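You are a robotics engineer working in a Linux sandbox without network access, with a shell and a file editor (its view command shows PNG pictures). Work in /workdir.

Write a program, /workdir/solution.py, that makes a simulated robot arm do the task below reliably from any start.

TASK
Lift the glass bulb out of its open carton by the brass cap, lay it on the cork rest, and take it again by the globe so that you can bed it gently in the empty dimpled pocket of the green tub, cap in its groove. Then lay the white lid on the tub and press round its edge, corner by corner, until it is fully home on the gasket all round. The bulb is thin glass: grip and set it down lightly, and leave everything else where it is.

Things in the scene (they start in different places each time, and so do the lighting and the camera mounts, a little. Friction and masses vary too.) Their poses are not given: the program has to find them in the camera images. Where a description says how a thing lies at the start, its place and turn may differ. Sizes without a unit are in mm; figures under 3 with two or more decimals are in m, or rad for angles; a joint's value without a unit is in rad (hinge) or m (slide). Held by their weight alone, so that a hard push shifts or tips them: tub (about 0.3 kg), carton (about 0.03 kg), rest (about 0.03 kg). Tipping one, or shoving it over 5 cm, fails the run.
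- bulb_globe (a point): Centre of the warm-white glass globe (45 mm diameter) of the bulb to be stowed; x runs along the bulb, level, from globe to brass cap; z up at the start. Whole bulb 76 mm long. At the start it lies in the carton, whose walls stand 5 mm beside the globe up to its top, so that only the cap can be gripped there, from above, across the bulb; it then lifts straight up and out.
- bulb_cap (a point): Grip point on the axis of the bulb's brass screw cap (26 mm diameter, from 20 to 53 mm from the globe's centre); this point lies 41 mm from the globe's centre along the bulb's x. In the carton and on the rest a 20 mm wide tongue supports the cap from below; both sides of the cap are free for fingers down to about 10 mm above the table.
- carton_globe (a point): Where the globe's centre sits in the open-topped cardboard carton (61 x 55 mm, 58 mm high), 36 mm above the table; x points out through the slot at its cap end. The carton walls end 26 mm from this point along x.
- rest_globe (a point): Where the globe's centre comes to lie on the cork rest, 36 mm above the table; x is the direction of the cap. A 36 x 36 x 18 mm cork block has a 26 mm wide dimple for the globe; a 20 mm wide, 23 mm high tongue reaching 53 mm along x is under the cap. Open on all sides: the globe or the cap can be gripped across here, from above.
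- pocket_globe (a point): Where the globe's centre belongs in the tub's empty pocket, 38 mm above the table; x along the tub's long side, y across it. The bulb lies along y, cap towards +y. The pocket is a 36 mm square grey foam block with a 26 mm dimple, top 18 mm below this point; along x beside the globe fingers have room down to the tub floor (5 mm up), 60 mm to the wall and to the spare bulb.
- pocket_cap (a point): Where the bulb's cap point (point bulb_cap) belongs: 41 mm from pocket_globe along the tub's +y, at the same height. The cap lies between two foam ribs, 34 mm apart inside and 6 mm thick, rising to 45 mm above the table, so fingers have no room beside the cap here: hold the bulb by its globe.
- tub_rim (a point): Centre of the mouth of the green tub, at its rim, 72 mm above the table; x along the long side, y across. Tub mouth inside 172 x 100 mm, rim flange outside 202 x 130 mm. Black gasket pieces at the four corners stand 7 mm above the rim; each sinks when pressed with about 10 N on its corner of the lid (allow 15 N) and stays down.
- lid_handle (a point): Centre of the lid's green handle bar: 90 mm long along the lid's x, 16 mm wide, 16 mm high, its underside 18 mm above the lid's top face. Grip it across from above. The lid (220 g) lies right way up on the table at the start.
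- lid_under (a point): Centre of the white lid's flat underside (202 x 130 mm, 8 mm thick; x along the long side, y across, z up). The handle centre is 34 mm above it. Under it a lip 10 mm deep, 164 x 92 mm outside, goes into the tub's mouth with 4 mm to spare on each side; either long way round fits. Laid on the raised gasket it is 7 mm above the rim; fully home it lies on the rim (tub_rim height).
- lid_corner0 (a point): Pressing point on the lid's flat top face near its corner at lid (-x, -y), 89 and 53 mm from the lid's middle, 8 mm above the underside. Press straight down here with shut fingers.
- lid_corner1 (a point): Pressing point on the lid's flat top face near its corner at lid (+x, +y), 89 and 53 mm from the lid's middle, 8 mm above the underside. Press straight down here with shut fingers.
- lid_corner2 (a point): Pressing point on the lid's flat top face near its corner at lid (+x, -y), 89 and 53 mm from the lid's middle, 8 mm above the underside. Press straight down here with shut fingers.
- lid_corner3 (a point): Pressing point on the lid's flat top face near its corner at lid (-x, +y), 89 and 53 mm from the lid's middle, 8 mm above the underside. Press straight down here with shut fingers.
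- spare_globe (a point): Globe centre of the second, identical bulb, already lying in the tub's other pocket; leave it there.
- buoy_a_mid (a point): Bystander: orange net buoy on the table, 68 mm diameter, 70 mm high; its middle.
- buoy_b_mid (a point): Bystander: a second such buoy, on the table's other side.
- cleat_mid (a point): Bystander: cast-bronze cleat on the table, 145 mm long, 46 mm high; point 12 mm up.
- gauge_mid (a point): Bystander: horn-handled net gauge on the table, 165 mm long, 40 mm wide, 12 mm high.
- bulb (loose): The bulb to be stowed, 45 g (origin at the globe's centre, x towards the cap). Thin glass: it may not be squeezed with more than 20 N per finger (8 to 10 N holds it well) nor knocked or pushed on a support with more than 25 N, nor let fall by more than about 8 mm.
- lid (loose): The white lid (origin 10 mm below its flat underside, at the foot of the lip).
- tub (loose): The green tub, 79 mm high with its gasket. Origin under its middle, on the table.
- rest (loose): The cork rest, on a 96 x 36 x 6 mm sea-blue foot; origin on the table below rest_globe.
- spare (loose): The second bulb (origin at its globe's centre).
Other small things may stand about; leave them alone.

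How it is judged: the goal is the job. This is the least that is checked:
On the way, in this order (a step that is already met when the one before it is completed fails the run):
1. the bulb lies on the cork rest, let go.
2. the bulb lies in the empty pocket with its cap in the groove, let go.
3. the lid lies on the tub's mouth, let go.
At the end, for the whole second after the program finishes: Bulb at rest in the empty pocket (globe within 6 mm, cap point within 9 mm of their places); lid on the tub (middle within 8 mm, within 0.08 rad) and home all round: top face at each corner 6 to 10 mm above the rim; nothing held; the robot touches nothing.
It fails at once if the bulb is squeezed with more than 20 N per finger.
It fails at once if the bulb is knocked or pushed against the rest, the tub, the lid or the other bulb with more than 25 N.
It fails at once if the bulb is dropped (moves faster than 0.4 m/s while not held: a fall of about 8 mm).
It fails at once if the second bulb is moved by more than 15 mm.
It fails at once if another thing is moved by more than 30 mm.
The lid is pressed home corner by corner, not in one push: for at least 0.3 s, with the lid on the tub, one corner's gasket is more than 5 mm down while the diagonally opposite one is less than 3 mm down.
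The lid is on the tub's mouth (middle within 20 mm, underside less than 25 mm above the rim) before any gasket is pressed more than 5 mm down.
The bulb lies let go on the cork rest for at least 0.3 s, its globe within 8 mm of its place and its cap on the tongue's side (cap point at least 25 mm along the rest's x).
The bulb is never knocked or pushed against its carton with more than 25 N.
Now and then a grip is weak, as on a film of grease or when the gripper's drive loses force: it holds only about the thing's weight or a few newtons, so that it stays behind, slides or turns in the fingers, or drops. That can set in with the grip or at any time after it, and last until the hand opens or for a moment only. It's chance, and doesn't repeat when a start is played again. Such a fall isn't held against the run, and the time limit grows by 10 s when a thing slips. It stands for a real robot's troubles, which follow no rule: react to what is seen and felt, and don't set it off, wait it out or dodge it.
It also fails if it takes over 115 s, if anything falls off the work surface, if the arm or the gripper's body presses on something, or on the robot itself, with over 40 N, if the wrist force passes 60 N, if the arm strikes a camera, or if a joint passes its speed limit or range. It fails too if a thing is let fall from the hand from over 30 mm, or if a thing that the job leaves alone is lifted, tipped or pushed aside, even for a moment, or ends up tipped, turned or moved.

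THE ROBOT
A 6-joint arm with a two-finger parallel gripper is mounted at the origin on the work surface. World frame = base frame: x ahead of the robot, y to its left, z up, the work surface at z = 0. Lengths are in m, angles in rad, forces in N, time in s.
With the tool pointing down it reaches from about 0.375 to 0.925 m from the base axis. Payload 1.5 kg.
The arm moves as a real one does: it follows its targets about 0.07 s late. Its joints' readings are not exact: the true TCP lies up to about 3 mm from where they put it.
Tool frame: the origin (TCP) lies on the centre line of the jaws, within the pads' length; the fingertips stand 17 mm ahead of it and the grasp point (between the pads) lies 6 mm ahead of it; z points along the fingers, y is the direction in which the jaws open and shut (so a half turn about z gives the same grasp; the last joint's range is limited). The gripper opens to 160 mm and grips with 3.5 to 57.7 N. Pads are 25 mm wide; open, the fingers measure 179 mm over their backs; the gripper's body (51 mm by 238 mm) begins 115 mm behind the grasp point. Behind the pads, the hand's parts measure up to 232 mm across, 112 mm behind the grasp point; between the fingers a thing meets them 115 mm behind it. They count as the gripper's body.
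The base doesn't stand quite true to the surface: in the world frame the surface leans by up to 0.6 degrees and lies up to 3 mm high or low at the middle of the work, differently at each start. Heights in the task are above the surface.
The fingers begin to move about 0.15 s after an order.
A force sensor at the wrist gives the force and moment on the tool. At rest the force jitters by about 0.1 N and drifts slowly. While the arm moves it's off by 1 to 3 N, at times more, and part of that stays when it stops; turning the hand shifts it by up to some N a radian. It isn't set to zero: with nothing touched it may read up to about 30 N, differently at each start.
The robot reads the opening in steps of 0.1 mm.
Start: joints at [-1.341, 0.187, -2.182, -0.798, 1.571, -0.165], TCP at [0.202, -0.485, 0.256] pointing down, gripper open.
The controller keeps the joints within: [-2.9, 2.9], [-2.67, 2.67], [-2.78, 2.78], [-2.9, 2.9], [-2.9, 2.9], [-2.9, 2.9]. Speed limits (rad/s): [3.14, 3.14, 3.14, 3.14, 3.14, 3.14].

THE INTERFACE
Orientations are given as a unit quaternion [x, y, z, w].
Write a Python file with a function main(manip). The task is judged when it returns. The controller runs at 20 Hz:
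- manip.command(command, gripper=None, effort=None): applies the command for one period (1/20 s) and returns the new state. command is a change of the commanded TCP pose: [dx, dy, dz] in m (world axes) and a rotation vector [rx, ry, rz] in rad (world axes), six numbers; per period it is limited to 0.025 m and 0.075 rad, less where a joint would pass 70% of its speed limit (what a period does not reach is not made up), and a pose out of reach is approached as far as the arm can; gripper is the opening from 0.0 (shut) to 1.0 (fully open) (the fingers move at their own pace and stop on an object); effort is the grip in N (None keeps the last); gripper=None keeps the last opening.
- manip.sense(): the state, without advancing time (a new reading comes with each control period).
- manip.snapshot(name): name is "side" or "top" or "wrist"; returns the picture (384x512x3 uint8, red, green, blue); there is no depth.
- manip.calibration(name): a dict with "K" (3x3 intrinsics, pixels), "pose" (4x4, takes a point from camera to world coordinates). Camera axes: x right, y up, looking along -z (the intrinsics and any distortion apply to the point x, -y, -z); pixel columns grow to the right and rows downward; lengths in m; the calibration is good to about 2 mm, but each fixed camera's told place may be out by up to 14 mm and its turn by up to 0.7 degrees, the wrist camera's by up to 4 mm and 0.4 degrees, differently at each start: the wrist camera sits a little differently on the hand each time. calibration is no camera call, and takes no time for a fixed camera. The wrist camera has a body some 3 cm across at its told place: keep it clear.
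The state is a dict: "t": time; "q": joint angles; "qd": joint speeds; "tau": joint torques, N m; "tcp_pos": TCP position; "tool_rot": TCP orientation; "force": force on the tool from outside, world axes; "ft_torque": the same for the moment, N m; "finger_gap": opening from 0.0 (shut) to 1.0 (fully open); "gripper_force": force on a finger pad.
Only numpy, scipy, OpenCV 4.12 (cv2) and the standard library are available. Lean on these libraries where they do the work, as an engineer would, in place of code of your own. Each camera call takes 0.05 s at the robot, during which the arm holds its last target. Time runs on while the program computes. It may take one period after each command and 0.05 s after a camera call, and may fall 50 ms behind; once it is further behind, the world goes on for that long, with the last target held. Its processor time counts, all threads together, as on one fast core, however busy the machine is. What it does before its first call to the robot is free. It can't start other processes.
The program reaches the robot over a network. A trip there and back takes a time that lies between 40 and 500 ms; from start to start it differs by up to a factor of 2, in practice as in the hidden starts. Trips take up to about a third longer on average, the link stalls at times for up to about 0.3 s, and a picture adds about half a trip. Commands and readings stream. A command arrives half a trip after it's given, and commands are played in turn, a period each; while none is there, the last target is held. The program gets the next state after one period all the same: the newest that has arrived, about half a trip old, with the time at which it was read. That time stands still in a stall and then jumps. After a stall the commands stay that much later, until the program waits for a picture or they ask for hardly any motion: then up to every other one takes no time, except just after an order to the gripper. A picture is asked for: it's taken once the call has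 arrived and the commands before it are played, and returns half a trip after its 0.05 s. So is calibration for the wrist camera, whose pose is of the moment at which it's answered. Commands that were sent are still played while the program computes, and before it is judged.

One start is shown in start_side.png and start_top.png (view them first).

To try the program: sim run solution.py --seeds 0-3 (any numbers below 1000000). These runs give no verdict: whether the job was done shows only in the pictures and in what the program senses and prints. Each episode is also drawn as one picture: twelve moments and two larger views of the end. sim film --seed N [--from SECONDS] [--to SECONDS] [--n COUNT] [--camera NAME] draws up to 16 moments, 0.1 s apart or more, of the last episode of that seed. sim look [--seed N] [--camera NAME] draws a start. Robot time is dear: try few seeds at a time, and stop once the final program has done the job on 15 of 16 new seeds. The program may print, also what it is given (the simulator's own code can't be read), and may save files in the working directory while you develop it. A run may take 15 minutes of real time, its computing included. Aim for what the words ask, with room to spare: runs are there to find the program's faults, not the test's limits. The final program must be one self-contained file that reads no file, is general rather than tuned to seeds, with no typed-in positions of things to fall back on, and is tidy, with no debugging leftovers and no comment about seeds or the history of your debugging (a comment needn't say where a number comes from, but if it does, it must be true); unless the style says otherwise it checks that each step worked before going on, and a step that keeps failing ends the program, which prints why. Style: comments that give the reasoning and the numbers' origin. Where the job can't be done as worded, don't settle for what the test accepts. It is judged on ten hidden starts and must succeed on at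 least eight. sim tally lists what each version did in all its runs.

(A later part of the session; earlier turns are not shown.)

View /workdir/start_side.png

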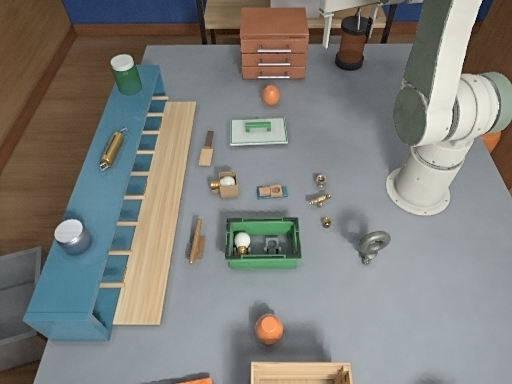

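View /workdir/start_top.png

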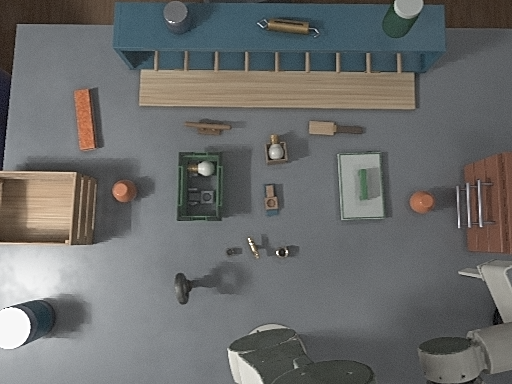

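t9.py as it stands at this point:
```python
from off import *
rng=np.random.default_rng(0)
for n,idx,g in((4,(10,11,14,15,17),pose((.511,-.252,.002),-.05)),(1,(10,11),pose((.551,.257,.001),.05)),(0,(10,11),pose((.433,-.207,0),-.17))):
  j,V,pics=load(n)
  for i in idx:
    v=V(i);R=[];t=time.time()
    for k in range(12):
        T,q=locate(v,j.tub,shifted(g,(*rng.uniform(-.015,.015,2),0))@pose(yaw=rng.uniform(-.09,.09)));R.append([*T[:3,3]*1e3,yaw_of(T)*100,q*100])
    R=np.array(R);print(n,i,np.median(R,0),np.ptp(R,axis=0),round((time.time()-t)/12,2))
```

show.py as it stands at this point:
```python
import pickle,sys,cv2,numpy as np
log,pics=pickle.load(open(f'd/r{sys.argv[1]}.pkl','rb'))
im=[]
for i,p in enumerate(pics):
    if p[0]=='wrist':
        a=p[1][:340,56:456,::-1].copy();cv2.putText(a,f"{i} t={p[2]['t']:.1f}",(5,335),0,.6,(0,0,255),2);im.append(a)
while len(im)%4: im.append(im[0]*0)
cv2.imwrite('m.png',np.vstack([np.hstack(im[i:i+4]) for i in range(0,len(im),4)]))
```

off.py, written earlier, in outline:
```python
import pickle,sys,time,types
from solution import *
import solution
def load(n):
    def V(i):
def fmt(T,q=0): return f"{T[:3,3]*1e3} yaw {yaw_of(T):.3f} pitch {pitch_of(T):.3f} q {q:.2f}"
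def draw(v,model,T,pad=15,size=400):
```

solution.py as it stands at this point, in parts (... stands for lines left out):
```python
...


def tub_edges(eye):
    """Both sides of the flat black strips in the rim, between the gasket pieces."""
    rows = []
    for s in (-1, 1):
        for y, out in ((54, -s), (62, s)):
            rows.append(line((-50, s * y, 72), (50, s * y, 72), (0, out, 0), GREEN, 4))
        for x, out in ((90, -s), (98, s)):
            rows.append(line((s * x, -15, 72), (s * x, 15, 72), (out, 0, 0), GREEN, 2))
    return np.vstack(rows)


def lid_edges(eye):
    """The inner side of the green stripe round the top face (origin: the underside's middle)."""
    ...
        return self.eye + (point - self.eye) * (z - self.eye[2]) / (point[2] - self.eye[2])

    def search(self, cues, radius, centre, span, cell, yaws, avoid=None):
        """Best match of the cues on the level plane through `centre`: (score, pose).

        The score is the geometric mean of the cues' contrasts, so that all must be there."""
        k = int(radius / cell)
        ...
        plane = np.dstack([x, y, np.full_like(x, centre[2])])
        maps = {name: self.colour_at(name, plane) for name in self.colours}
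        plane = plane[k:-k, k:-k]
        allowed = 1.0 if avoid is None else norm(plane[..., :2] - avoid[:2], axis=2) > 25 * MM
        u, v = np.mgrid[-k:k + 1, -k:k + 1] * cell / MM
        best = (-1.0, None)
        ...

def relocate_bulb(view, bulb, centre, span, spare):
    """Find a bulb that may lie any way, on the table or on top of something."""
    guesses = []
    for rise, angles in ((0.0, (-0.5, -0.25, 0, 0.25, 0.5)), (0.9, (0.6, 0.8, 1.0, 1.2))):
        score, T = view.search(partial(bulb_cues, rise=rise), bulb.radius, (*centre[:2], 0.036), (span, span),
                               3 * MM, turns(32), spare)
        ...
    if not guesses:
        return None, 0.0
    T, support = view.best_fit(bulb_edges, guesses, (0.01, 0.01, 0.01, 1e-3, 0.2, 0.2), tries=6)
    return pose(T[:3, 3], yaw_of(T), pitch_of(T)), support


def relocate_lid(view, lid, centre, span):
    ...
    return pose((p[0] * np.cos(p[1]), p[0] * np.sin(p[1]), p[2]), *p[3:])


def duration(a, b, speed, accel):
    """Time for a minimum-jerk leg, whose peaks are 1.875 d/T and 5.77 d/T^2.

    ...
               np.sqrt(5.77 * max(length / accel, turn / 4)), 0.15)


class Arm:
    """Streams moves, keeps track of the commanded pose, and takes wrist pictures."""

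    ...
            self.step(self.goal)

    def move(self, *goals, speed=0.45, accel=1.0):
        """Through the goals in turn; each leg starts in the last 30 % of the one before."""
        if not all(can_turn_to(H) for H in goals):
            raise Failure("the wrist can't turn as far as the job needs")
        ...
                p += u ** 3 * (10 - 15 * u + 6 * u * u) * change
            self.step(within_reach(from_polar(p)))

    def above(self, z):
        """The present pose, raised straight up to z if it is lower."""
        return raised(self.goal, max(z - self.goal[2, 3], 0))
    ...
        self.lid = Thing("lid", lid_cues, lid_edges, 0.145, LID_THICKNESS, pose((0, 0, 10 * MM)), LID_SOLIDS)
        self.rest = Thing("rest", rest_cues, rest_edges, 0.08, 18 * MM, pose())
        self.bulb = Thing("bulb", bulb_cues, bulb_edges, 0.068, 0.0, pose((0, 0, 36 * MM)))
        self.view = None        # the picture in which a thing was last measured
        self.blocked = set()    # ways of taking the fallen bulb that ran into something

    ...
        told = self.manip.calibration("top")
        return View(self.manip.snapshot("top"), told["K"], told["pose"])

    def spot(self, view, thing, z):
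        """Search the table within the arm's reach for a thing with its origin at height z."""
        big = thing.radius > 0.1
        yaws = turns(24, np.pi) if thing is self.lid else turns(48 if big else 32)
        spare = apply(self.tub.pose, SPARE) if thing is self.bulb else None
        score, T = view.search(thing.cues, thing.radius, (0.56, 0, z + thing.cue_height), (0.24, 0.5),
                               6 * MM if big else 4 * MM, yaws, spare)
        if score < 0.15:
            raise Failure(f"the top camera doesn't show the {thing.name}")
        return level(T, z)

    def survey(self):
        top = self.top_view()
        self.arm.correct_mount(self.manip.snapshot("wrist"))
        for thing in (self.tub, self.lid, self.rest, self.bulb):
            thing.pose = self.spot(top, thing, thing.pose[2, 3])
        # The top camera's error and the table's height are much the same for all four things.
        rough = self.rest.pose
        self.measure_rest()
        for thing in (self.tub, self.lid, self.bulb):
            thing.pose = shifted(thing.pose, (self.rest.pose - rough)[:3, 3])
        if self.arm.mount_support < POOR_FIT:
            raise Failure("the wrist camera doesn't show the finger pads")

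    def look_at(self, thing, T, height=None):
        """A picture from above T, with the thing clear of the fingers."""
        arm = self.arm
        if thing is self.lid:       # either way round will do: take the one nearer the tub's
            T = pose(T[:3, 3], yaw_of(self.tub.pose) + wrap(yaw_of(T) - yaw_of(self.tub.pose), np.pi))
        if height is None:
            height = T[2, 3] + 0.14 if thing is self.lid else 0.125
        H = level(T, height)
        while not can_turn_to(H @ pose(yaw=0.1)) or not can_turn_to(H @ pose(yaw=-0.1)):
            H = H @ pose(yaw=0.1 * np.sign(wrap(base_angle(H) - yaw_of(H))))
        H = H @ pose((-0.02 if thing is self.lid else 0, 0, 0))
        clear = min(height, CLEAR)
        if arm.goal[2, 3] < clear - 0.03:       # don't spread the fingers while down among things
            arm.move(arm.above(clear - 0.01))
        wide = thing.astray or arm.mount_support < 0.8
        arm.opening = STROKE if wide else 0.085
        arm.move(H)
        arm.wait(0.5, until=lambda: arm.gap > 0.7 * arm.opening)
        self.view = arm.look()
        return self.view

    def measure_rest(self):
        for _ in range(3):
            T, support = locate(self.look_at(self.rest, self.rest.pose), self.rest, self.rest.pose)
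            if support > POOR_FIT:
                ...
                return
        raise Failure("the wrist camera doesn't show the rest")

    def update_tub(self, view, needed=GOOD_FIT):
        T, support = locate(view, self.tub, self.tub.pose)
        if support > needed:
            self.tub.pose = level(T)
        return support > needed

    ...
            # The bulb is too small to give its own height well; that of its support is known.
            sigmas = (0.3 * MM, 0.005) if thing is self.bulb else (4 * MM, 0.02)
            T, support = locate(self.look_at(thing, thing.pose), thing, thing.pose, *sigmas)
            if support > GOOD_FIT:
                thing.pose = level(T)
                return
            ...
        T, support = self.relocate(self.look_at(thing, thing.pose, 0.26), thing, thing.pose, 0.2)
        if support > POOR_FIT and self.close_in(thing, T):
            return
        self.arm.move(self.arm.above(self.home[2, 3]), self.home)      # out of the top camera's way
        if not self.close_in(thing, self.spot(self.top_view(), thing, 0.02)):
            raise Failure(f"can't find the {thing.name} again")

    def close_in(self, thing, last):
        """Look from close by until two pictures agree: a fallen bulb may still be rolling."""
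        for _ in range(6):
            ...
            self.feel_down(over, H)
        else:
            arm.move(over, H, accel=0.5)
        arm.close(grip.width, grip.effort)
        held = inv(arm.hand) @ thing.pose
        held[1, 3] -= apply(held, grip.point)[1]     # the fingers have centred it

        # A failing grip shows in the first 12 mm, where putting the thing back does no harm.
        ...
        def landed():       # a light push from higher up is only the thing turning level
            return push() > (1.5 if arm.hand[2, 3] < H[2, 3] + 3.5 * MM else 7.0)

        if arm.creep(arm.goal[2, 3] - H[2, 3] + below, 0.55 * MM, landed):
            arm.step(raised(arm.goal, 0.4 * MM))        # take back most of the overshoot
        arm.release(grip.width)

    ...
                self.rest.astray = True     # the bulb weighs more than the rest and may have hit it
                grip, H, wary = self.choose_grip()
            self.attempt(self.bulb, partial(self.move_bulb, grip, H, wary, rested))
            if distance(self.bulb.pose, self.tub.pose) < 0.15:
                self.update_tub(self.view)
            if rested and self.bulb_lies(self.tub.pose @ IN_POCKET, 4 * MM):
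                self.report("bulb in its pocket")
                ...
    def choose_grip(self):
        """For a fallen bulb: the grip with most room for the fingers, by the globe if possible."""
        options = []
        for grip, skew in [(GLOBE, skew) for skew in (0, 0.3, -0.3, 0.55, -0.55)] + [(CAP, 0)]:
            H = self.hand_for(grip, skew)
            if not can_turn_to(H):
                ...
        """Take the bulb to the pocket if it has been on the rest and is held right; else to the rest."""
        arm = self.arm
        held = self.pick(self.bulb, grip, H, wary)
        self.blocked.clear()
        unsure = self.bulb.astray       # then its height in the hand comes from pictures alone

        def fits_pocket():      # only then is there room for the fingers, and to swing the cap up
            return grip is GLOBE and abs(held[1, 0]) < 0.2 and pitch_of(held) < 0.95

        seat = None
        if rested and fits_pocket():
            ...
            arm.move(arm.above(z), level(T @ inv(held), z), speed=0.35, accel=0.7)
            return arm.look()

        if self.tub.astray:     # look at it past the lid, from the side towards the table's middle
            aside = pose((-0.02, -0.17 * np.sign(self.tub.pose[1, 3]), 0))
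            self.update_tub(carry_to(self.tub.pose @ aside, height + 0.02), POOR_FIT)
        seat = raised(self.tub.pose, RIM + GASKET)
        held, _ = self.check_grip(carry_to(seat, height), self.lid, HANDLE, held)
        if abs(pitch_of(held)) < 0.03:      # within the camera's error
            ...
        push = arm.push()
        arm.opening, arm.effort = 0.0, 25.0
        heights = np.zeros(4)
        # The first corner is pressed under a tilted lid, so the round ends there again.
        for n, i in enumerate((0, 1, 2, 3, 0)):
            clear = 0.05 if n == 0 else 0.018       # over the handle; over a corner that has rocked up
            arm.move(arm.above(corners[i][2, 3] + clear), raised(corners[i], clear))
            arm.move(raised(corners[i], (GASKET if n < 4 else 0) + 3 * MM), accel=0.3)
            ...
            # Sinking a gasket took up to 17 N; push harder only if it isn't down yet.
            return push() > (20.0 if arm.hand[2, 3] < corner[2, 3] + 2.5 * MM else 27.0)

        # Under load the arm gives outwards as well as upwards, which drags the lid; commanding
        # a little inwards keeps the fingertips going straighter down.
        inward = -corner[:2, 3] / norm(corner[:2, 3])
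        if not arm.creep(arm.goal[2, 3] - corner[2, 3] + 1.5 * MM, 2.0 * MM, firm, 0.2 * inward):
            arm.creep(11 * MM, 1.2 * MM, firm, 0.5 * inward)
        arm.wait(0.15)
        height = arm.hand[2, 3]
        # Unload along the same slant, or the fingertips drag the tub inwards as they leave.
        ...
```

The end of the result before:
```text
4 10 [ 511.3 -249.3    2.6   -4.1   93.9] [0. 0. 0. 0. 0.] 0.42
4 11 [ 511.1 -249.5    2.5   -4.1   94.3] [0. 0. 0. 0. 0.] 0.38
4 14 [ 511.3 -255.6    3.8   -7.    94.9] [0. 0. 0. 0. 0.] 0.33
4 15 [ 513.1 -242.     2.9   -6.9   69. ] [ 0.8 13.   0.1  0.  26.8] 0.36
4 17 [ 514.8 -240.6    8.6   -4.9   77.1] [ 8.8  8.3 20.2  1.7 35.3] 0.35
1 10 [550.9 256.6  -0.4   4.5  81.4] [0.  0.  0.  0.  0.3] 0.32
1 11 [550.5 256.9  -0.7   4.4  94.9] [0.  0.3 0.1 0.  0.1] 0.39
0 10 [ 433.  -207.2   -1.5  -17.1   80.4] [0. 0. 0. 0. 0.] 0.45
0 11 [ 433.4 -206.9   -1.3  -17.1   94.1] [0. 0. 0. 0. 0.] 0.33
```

```bash
cd /workdir; python3 - <<'E'
s=open('solution.py').read()
def rep(a,b,n=1):
    global s
    assert s.count(a)==n,(a,s.count(a)); s=s.replace(a,b)
rep('''        if self.tub.astray:     # look at it past the lid, from the side towards the table's middle
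            aside = pose((-0.02, -0.17 * np.sign(self.tub.pose[1, 3]), 0))
            self.update_tub(carry_to(self.tub.pose @ aside, height + 0.02), POOR_FIT)
''','''        if self.tub.astray:     # from here the whole rim shows beside the lid
            aside = pose((-0.01, -0.19 * np.sign(self.tub.pose[1, 3]), 0))
            self.update_tub(carry_to(self.tub.pose @ aside, 0.24))
''')
rep("def update_tub(self, view, needed=GOOD_FIT):","def update_tub(self, view):")
rep("support > needed","support > GOOD_FIT",2)
rep('''            if distance(self.bulb.pose, self.tub.pose) < 0.15:
''','''            if distance(self.bulb.pose, self.tub.pose) < 0.09:       # then the picture holds the whole rim
''')
rep('''            rows.append(line((s * x, -15, 72), (s * x, 15, 72), (out, 0, 0), GREEN, 2))
''','''            rows.append(line((s * x, -15, 72), (s * x, 15, 72), (out, 0, 0), GREEN, 2))
        for out in (-1, 1):
            rows.append(line((s * 91, out * 18, 72), (s * 97, out * 18, 72), (0, out, 0), GREEN, 1.5))
''')
rep("Both sides of the flat black strips","The outlines of the flat black strips")
open('solution.py','w').write(s)
E
python3 t9.py; echo '{"5":[[1,2.2,0.45,0.5],[4,3.3,0.6,2.0]],"6":[[2,3.7,0.5,1.0],[4,3.6,0.6,2.0]]}' > plan.json; cat solution.py wrap.py > dev.py; sim run dev.py --seeds 7;  sim run dev.py --seeds 8
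```

```text
4 10 [ 511.3 -249.3    2.6   -4.    94.4] [0. 0. 0. 0. 0.] 0.4
4 11 [ 511.1 -249.6    2.5   -4.1   94.7] [0. 0. 0. 0. 0.] 0.42
4 14 [ 511.3 -255.6    3.7   -7.2   95.1] [0. 0. 0. 0. 0.] 0.39
4 15 [ 513.1 -242.     2.9   -6.9   62.8] [ 0.8 13.   0.2  0.  32.8] 0.48
4 17 [ 514.8 -240.5    9.    -4.8   70.7] [ 9.   8.1 20.7  2.5 29.9] 0.46
1 10 [550.9 256.6  -0.4   4.5  82.8] [0.  0.  0.  0.  0.1] 0.42
1 11 [550.5 256.9  -0.7   4.4  95.2] [0.  0.2 0.1 0.  0.1] 0.41
0 10 [ 433.  -207.1   -1.5  -17.1   82.2] [0. 0. 0. 0. 0.] 0.31
0 11 [ 433.4 -206.9   -1.3  -17.    94.5] [0. 0. 0. 0. 0.] 0.3
seed 7: ran (132.25 s, 4.11 s of it while the program computed)
  peaks (forces smoothed over 0.04 s; joint_speed as a share of its limit): {'wrist_N': 38.45, 'joint_speed': 0.44}
  printed:
    record 5 [[1, 2.2, 0.45, 0.5], [4, 3.3, 0.6, 2.0]]
       found 5 bulb [440.7  14.4  39. ] 0.25 -0.0 t 6.7
     12.9 s  bulb: it slipped out of the fingers
       found 8 bulb [567.1  10.9  25.3] -0.03 0.05 t 16.9
       held 9 [-0.7  0.1 -5.1] 0.05 0.01
     22.2 s  bulb: it didn't come up with the fingers
       found 10 bulb [567.   10.6  25.3] -0.03 0.04 t 24.3
       found 14 bulb [639.7  21.3  39.1] -0.07 0.0 t 40.4
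     40.4 s  bulb on the rest
     47.9 s  bulb: it slipped out of the fingers
       found 18 bulb [399.8  62.7  25. ] -2.14 0.21 t 56.5
       found 22 bulb [640.9  21.3  39.7] -0.1 0.0 t 74.4
     74.4 s  bulb on the rest
       found 25 bulb [396.8 199.4  41.1] 1.46 -0.0 t 88.6
     88.6 s  bulb in its pocket
       found 26 lid [ 557.9 -204.9    8. ] 2.86 -0.0 t 91.8
       found 29 lid [425.9 210.9  81.1] -0.1 0.0 t 106.5
    106.5 s  lid on the tub
       found 30 lid [428.5 211.1  73.8] -0.1 0.0 t 130.7
    130.7 s  corners felt at [-0.5 -0.7 -0.6 -1.2] mm, lid seen at -1.4 mm
    130.7 s  lid home all round
seed 7 drawn, picture: /workdir/pics/film_10_7.png
1 run
seed 8: ran (71.39 s, 2.64 s of it while the program computed)
  peaks (forces smoothed over 0.04 s; joint_speed as a share of its limit): {'wrist_N': 5.52, 'joint_speed': 0.44}
  printed:
    record 6 [[2, 3.7, 0.5, 1.0], [4, 3.6, 0.6, 2.0]]
       found 5 bulb [466.4 -81.4  37. ] -0.34 0.0 t 7.2
       held 6 [-42.3   0.2   0.4] -0.1 0.02
     12.3 s  bulb: it didn't come up with the fingers
       found 7 bulb [467.1 -81.5  36.9] -0.34 0.0 t 14.4
     22.9 s  bulb: it slipped out of the fingers
       found 11 bulb [619.  238.9  21.4] 3.12 0.23 t 29.4
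       found 15 bulb [622.3 121.   37.1] 0.26 -0.0 t 49.0
     49.0 s  bulb on the rest
     56.7 s  bulb: it slipped out of the fingers
    Stopped: can't find the bulb again.
seed 8 drawn, picture: /workdir/pics/film_11_8.png
1 run
```

```bash
cd /workdir; python3 show.py 6; cp m.png m2.png; python3 show.py 5; python3 - <<'E'
import pickle,numpy as np
for n in (5,6):
    log,pics=pickle.load(open(f'd/r{n}.pkl','rb'));last=None
    for c,g,e,s in log:
        k=(round(s['gripper_force']/2),round(s['finger_gap']*160/2))
        if .3<s['gripper_force']<.7*e and e<20: print(n,round(s['t'],2),round(g*160,1),round(s['finger_gap']*160,1),round(s['gripper_force'],1),e,end=' | ')
    print()
E
```

View /workdir/m2.png

View /workdir/pics/film_11_8.png

View /workdir/m.png

```text
5 20.07 40.0 44.6 3.5 9.0 | 5 38.17 59.0 44.7 2.5 9.0 | 5 42.57 40.0 44.7 2.5 9.0 | 5 76.59 40.0 44.7 2.5 9.0 | 
6 9.82 21.0 25.8 6.2 9.0 | 6 9.85 21.0 25.8 6.2 9.0 | 6 9.9 21.0 25.8 6.2 9.0 | 6 9.98 21.0 25.8 6.2 9.0 | 6 10.03 21.0 25.8 6.2 9.0 |
```

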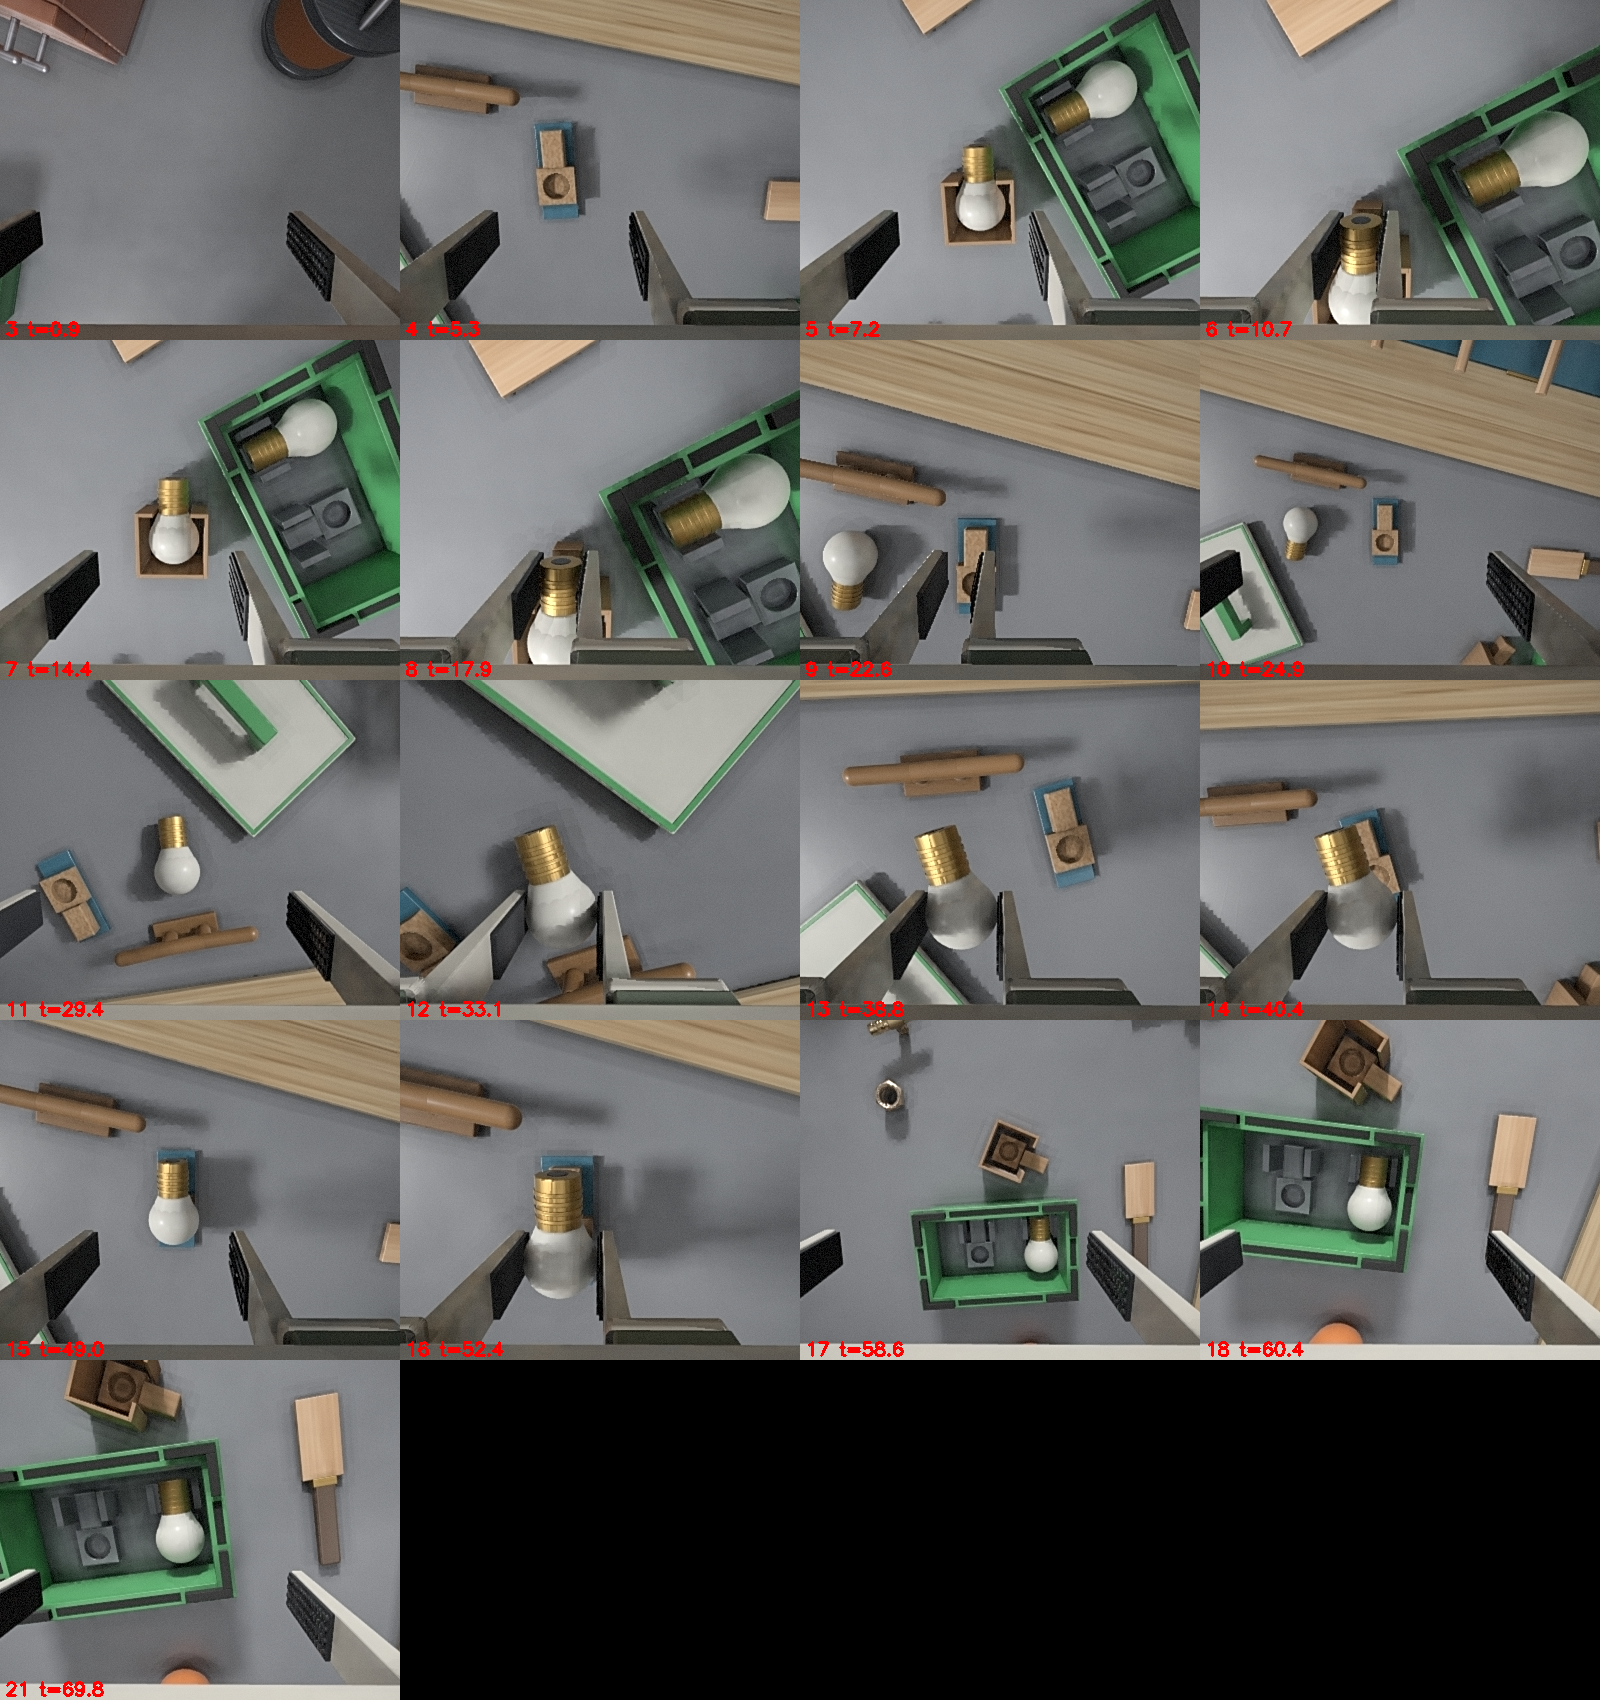

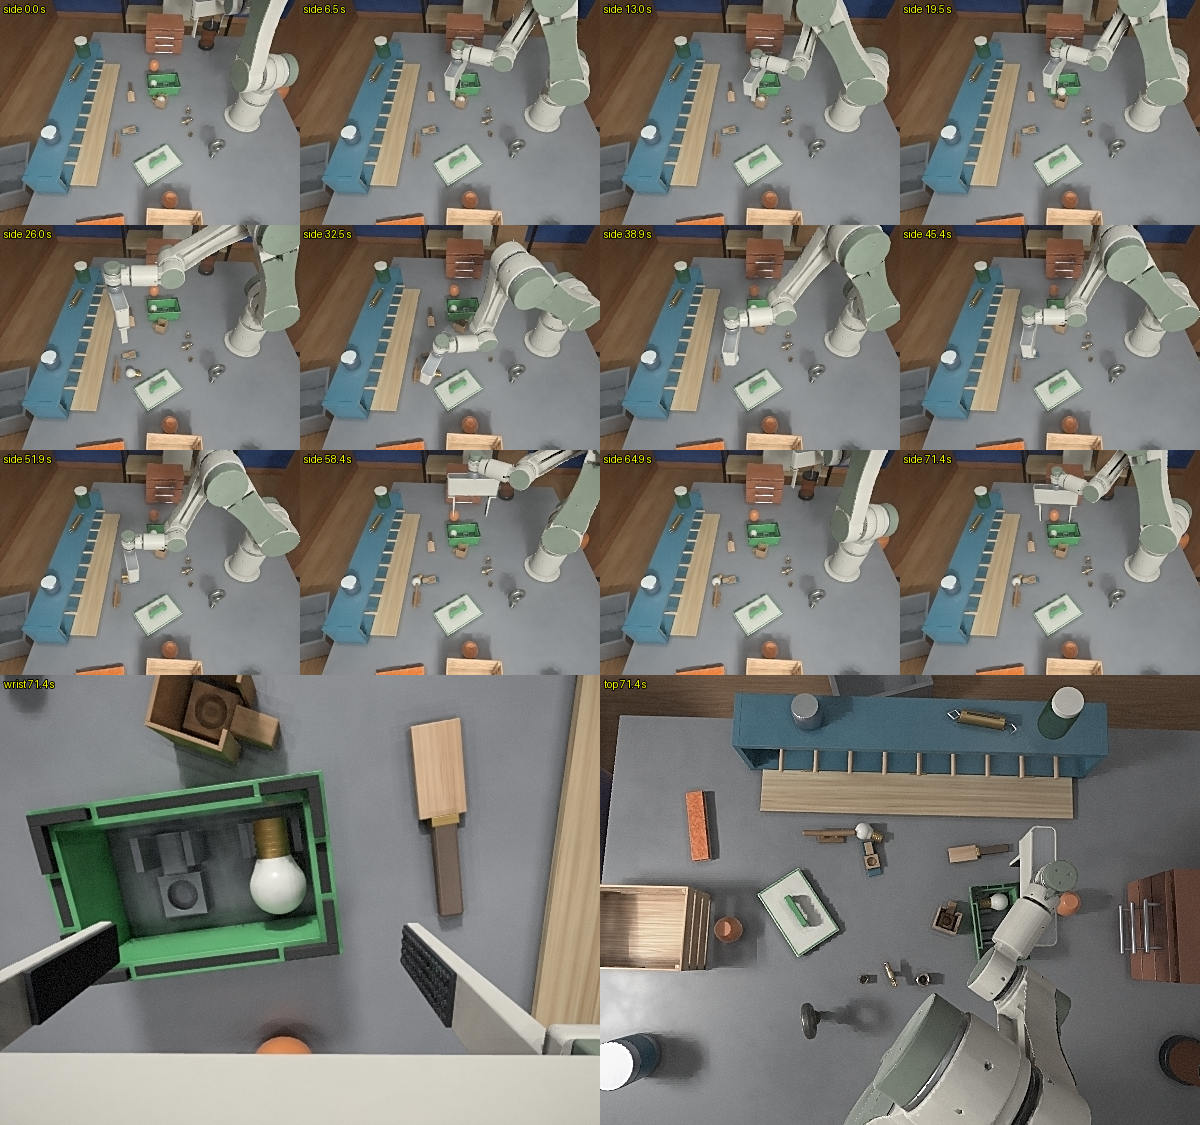

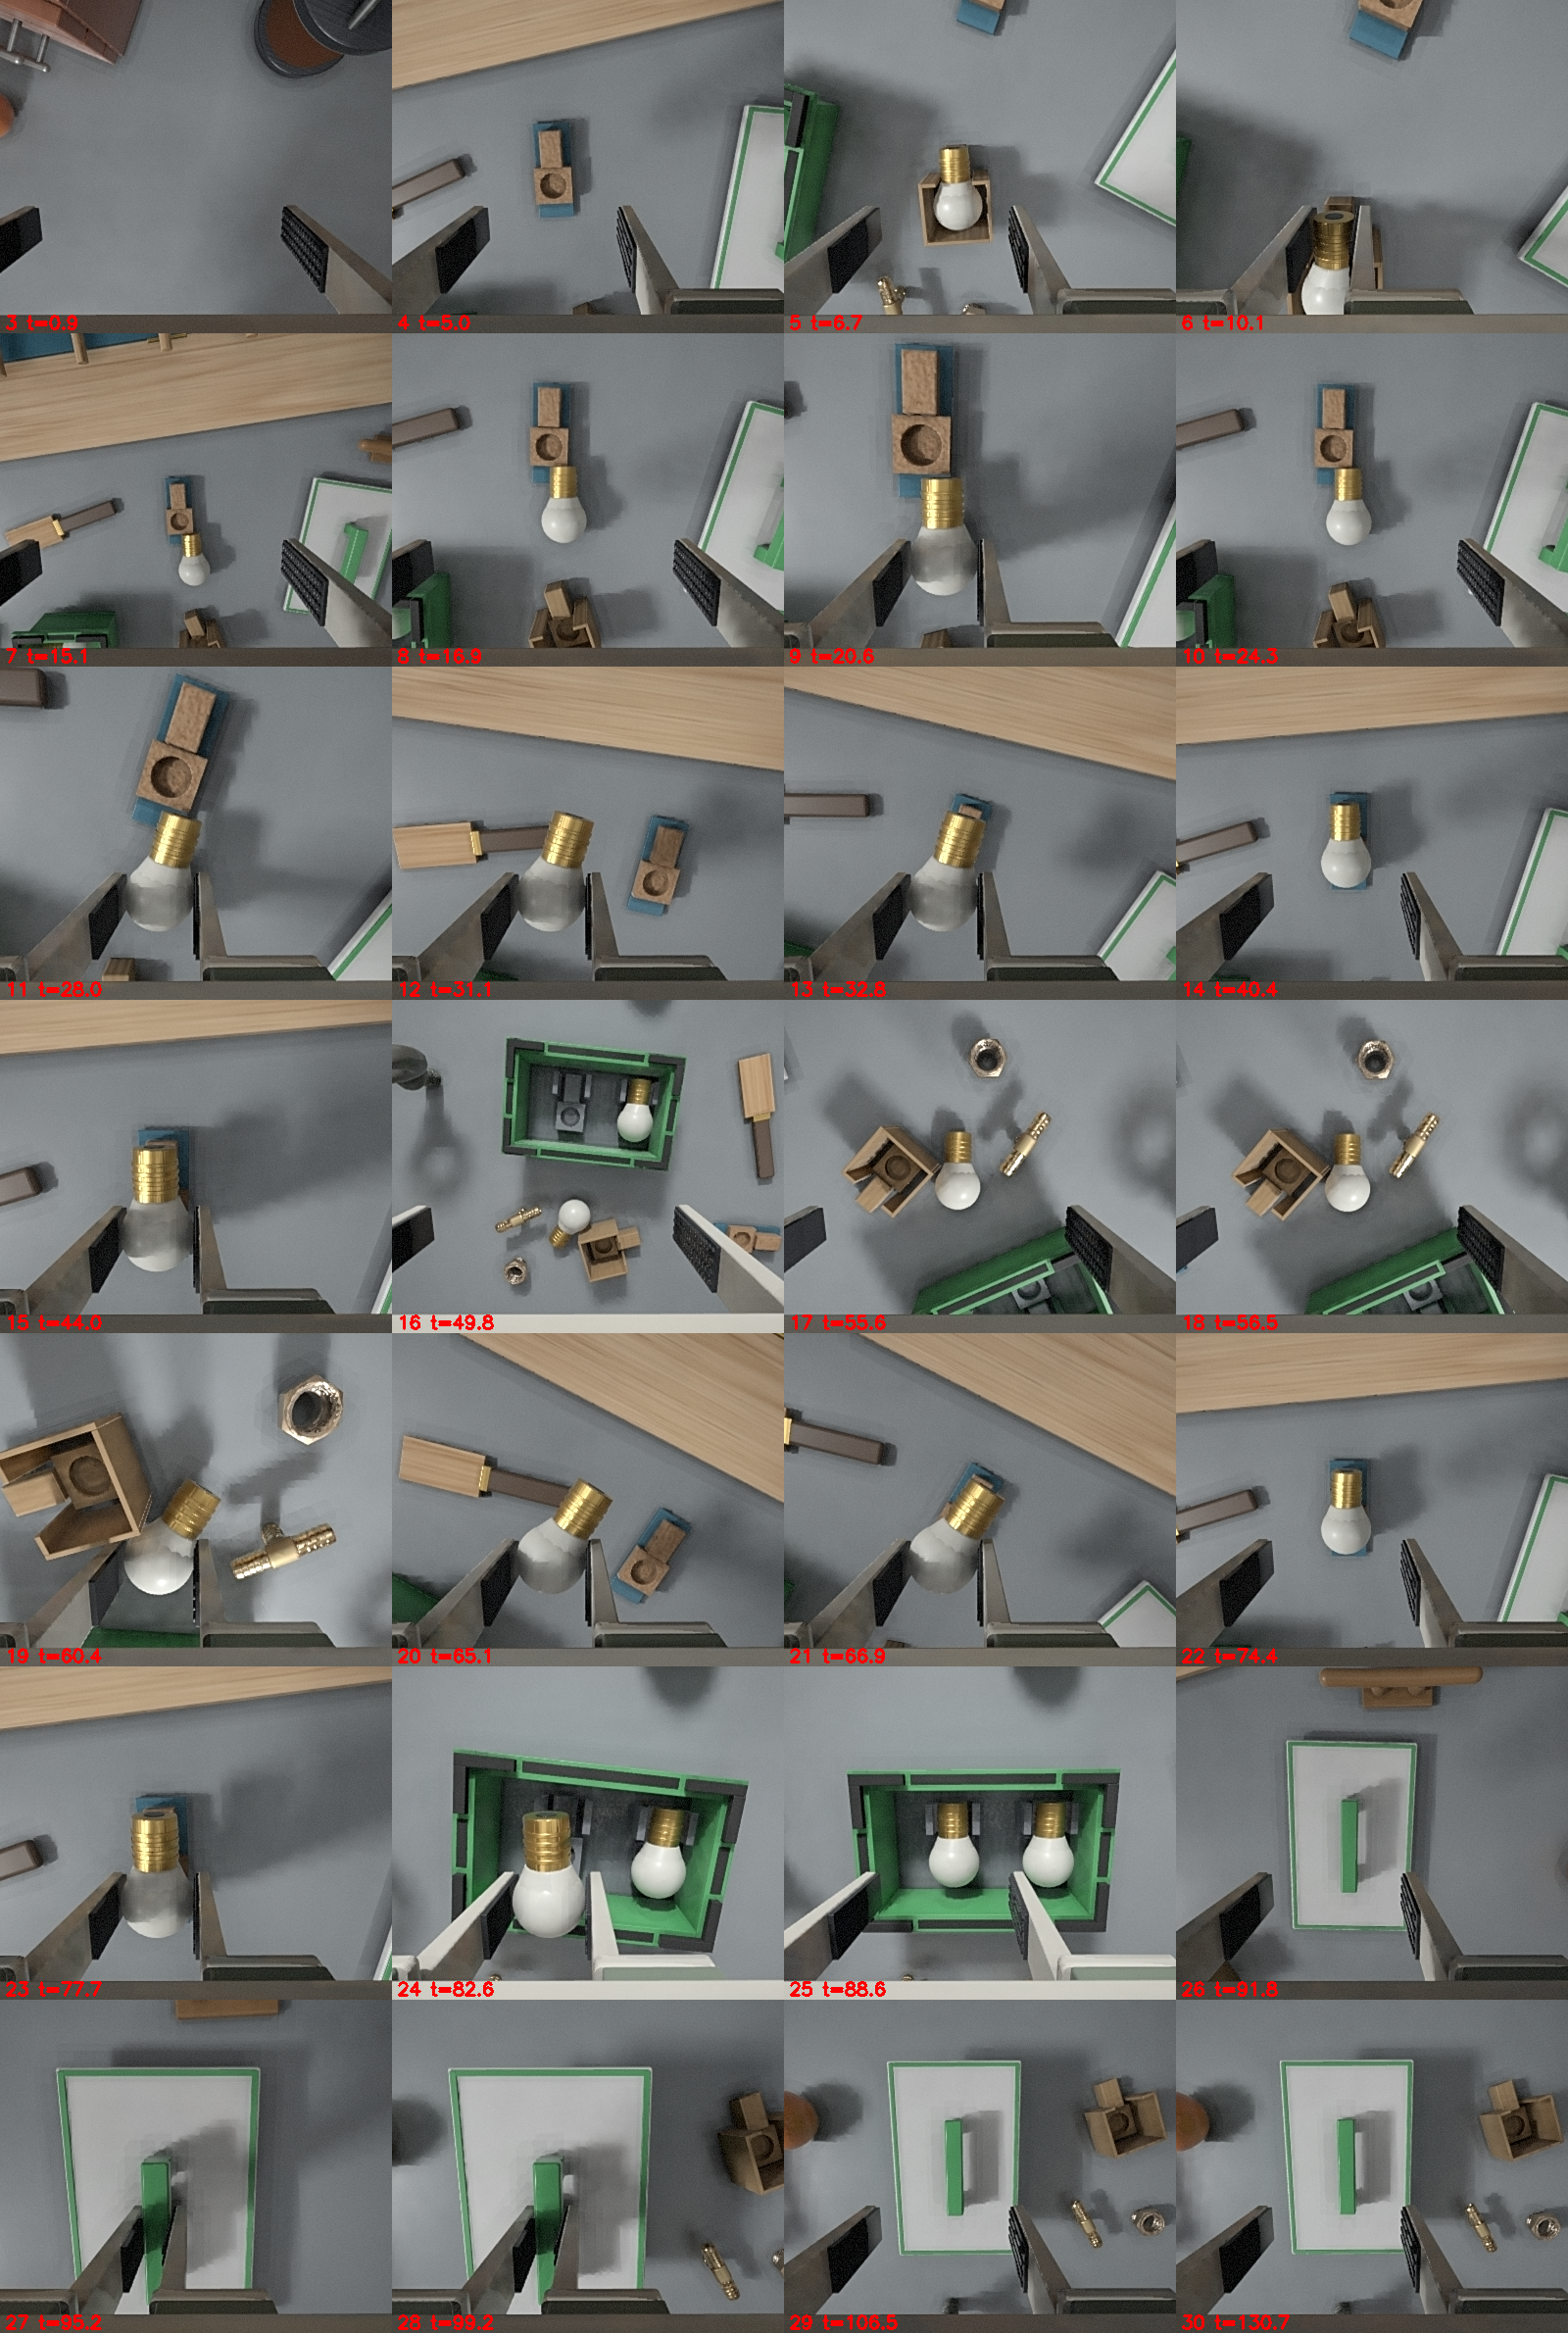

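```bash
cd /workdir; python3 - <<'E'
import pickle,numpy as np
for n in (1,4,5):
    log,pics=pickle.load(open(f'd/r{n}.pkl','rb'));F=np.array([l[3]['force'] for l in log]);t=np.array([l[3]['t'] for l in log]);p=np.array([l[3]['tcp_pos'] for l in log])
    z=F[:,2]-F[-1,2];from scipy.signal import find_peaks
    print(n,[(round(t[i],1),round(np.hypot(*p[i,:2]),2),round(z[i],1)) for i in find_peaks(z,15,distance=30)[0]])
s=open('solution.py').read()
def rep(a,b,n=1):
    global s
    assert s.count(a)==n,(a,s.count(a)); s=s.replace(a,b)
def between(a,b,new):
    global s
    i=s.index(a);j=s.index(b,i);s=s[:i]+new+s[j:]
between("def duration(","class Arm:",'''def timing(a, b, speed, accel):
    """For a leg between polar points: (its time at full speed, the time to get up to that speed).

    The controller drops what exceeds 1.5 rad/s at the tool or 2.2 rad/s at a joint."""
    d = b - a
    length, turn, tilt = norm([d[0], d[1] * max(a[0], b[0]), d[2]]), norm(d[3:]), norm(d[4:])
    last_joint = abs(d[3] - d[1]) + 0.7 * abs(d[0])
    # The wrist is 0.33 from the grasp point and 0.21 nearer the base; tilting swings it too.
    shoulder = (norm(d[[0, 2]]) + 0.33 * tilt) / max(min(a[0], b[0]) - 0.21, 0.16) + tilt
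    effort = np.pi / 2 * max(length / accel, turn / 4)      # a cosine ramp peaks at pi/2 of its mean
    cruise = max(length / speed, turn / 1.35, last_joint / 1.85, shoulder / 1.7, np.sqrt(effort), 0.08)
    return cruise, max(effort / cruise, 0.08)


def progress(t, cruise, ramp_time):
    """The share of a leg done at time t, with cosine ramps of speed at both ends."""
    def run_up(t):
        u = np.clip(t / ramp_time, 0, 1)
        return ramp_time / 2 * (u - np.sin(np.pi * u) / np.pi) + max(t - ramp_time, 0)
    return (run_up(t) - run_up(t - cruise)) / cruise


''')
between('''        """Through the goals in turn;''',"    def above(",'''        """Through the goals in turn; a leg starts as the one before it slows down."""
        if not all(can_turn_to(H) for H in goals):
            raise Failure("the wrist can't turn as far as the job needs")
        points = [to_polar(self.goal)] + [to_polar(within_reach(H)) for H in goals]
        legs, end, last_ramp = [], 0.0, 0.0
        for a, b in zip(points, points[1:]):
            if norm(b - a) > 1e-5:
                cruise, ramp_time = timing(a, b, speed, accel)
                start = end - 0.7 * min(ramp_time, last_ramp)
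                legs.append((b - a, start, cruise, ramp_time))
                end, last_ramp = start + cruise + ramp_time, ramp_time
        for t in PERIOD * np.arange(1, np.ceil(end / PERIOD) + 1):
            p = points[0] + sum(change * progress(t - start, *times) for change, start, *times in legs)
            self.step(within_reach(from_polar(p)))

''')
rep("axis=2) > 25 * MM","axis=2) > 35 * MM")
rep('''        """Best match of the cues on the level plane through `centre`: (score, pose).
''','''        """Best match of the cues on the level plane through `centre`, not at `avoid`: (score, pose).
''')
rep('''    return pose(T[:3, 3], yaw_of(T), pitch_of(T)), support
''','''    if norm(view.along_sight(T[:3, 3], spare[2]) - spare) < 20 * MM:       # the fit slid onto the spare
        return None, 0.0
    return pose(T[:3, 3], yaw_of(T), pitch_of(T)), support
''')
rep('''    guesses = []
    for rise, angles in''','''    guesses = []
    for rise, angles in''')
between("    def spot(","    def measure_rest",'''    def spot(self, view, thing, z):
        """Search the top picture for a thing with its origin at height z; None if it isn't there."""
        big = thing.radius > 0.1
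        yaws = turns(24, np.pi) if thing is self.lid else turns(48 if big else 32)
        spare = apply(self.tub.pose, SPARE) - self.top_error if thing is self.bulb else None
        # The whole table between the base and the shelf.
        score, T = view.search(thing.cues, thing.radius, (0.56, 0, z + thing.cue_height), (0.28, 0.5),
                               6 * MM if big else 4 * MM, yaws, spare)
        return shifted(level(T, z), self.top_error) if score > 0.2 else None    # true finds score over 0.3

    def survey(self):
        top = self.top_view()
        self.arm.correct_mount(self.manip.snapshot("wrist"))
        for thing in (self.tub, self.lid, self.rest, self.bulb):
            thing.pose = self.spot(top, thing, thing.pose[2, 3])
            if thing.pose is None:
                raise Failure(f"the top camera doesn't show the {thing.name}")
        # The top camera's error and the table's height are much the same for all four things.
        rough = self.rest.pose
        self.measure_rest()
        self.top_error = (self.rest.pose - rough)[:3, 3]
        for thing in (self.tub, self.lid, self.bulb):
            thing.pose = shifted(thing.pose, self.top_error)
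        if self.arm.mount_support < POOR_FIT:
            raise Failure("the wrist camera doesn't show the finger pads")

    def look_at(self, thing, T, height=None):
        """A picture from above T, with the thing clear of the fingers."""
        arm = self.arm
        if thing is self.lid:       # either way round will do: take the one nearer the tub's
            T = pose(T[:3, 3], yaw_of(self.tub.pose) + wrap(yaw_of(T) - yaw_of(self.tub.pose), np.pi))
        if height is None:
            height = T[2, 3] + 0.14 if thing is self.lid else 0.125
        H = level(T, height)
        while not can_turn_to(H @ pose(yaw=0.1)) or not can_turn_to(H @ pose(yaw=-0.1)):
            H = H @ pose(yaw=0.1 * np.sign(wrap(base_angle(H) - yaw_of(H))))
        H = H @ pose((-0.02 if thing is self.lid else 0, 0, 0))
        clear = min(height, CLEAR)
        if arm.goal[2, 3] < clear - 0.03:       # don't spread the fingers while down among things
            arm.move(arm.above(clear - 0.01))
        arm.opening = STROKE if thing.astray or arm.mount_support < 0.8 else 0.085
        arm.move(H)
        arm.wait(0.5, until=lambda: arm.gap > 0.7 * arm.opening)
        self.view = arm.look()
        return self.view

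''')
rep("        self.view = None        #","        self.top_error = np.zeros(3)    # to be added to what the top camera says\n        self.view = None        #")
between("        self.arm.move(self.arm.above(self.home[2, 3]), self.home)","    def close_in",'''        # It has gone further: ask the top camera, if need be with the arm out of its way.
        for parked in (False, True):
            if parked:
                self.arm.move(self.arm.above(self.home[2, 3]), self.home)
            T = self.spot(self.top_view(), thing, 0.02)
            if T is not None and self.close_in(thing, T):
                return
        raise Failure(f"can't find the {thing.name} again")

''')
rep("        arm.close(grip.width, grip.effort)\n","        arm.close(grip.width, grip.effort)\n        self.blocked.clear()\n")
rep("        self.blocked.clear()\n        unsure","        unsure")
rep("(0, 0.3, -0.3, 0.55, -0.55)","(0, 0.2, -0.2, 0.38, -0.38, 0.6, -0.6)")
rep('''        def fits_pocket():      # only then is there room for the fingers, and to swing the cap up
            return grip is GLOBE and abs(held[1, 0]) < 0.2 and pitch_of(held) < 0.95
''','''        def fits_pocket():      # only then do the fingers miss the ribs, and can the cap be swung up
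            return (grip is GLOBE and abs(held[1, 0]) < 0.4 and pitch_of(held) < 0.95
                    and can_turn_to(self.hand_over(self.tub.pose @ IN_POCKET, grip, held, 0.0)))
''')
rep("0.55 * MM, landed)","(1.2 if grip is HANDLE else 0.75) * MM, landed)")
rep("arm.step(raised(arm.goal, 0.4 * MM))","arm.step(raised(arm.goal, 0.5 * MM))")
rep('''        # The first corner is pressed under a tilted lid, so the round ends there again.
        for n, i in enumerate((0, 1, 2, 3, 0)):
''','''        # The first corner is pressed under a tilted lid, so the round ends there again.
        for n, i in enumerate((0, 1, 2, 3, 0)):
''')
between("        # Under load the arm gives outwards","        arm.wait(0.15)",'''        # The arm yields 0.8 mm to 10 N near the base and 2 mm far out (measured).  It yields
        # outwards too, which drags the lid; commanding a little inwards keeps the tips straighter.
        radius = norm(corner[:2, 3])
        give, inward = np.interp(radius, (0.39, 0.7), (0.8 * MM, 2 * MM)), -corner[:2, 3] / radius
        if not arm.creep(arm.goal[2, 3] - corner[2, 3] + give, 2.0 * MM, firm, 0.2 * inward):
            arm.creep(12 * MM, 0.85 * give, firm, 0.5 * inward)
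''')
open('solution.py','w').write(s)
E
cat > t10.py <<'E'
from off import *
j,V,pics=load(6);j.top_error=np.zeros(3)
for k in (1,19):
    c=pics[k][1];v=View(pics[k+1][1],c['K'],c['pose'])
    if k==1: j.tub.pose=j.spot(v,j.tub,0)
    print(fmt(j.spot(v,j.bulb,.02)),v.search(bulb_cues,.068,(.56,0,.02),(.28,.5),.004,turns(32),apply(j.tub.pose,SPARE))[0])
for i in (17,18,21):
    v=V(i);j.update_tub(V(18));print(i,j.relocate(v,j.bulb,j.tub.pose,.2)[1],j.relocate(v,j.bulb,j.tub.pose@pose(SPARE),.06)[1])
E
python3 t10.py
```

```text
1 [(np.float64(54.3), np.float64(0.71), np.float64(25.4)), (np.float64(58.9), np.float64(0.68), np.float64(23.9)), (np.float64(63.4), np.float64(0.51), np.float64(25.0)), (np.float64(68.6), np.float64(0.55), np.float64(28.1)), (np.float64(73.8), np.float64(0.71), np.float64(27.8)), (np.float64(78.3), np.float64(0.68), np.float64(29.3))]
4 [(np.float64(69.5), np.float64(0.64), np.float64(31.0)), (np.float64(73.6), np.float64(0.67), np.float64(25.6)), (np.float64(77.0), np.float64(0.52), np.float64(28.3)), (np.float64(80.2), np.float64(0.47), np.float64(30.7)), (np.float64(84.0), np.float64(0.64), np.float64(24.1))]
5 [(np.float64(111.2), np.float64(0.58), np.float64(26.6)), (np.float64(115.7), np.float64(0.53), np.float64(28.1)), (np.float64(120.2), np.float64(0.37), np.float64(33.8)), (np.float64(124.4), np.float64(0.44), np.float64(31.0)), (np.float64(128.4), np.float64(0.58), np.float64(26.4))]
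[468. -92.  20.] yaw -0.393 pitch 0.000 q 0.00 0.5400113
[704. 136.  20.] yaw -1.963 pitch 0.000 q 0.00 0.52880925
17 0.30063649063533016 0.40228208177929403
18 0.2448809532836812 0.0
21 0.14472178541128988 0.0
```

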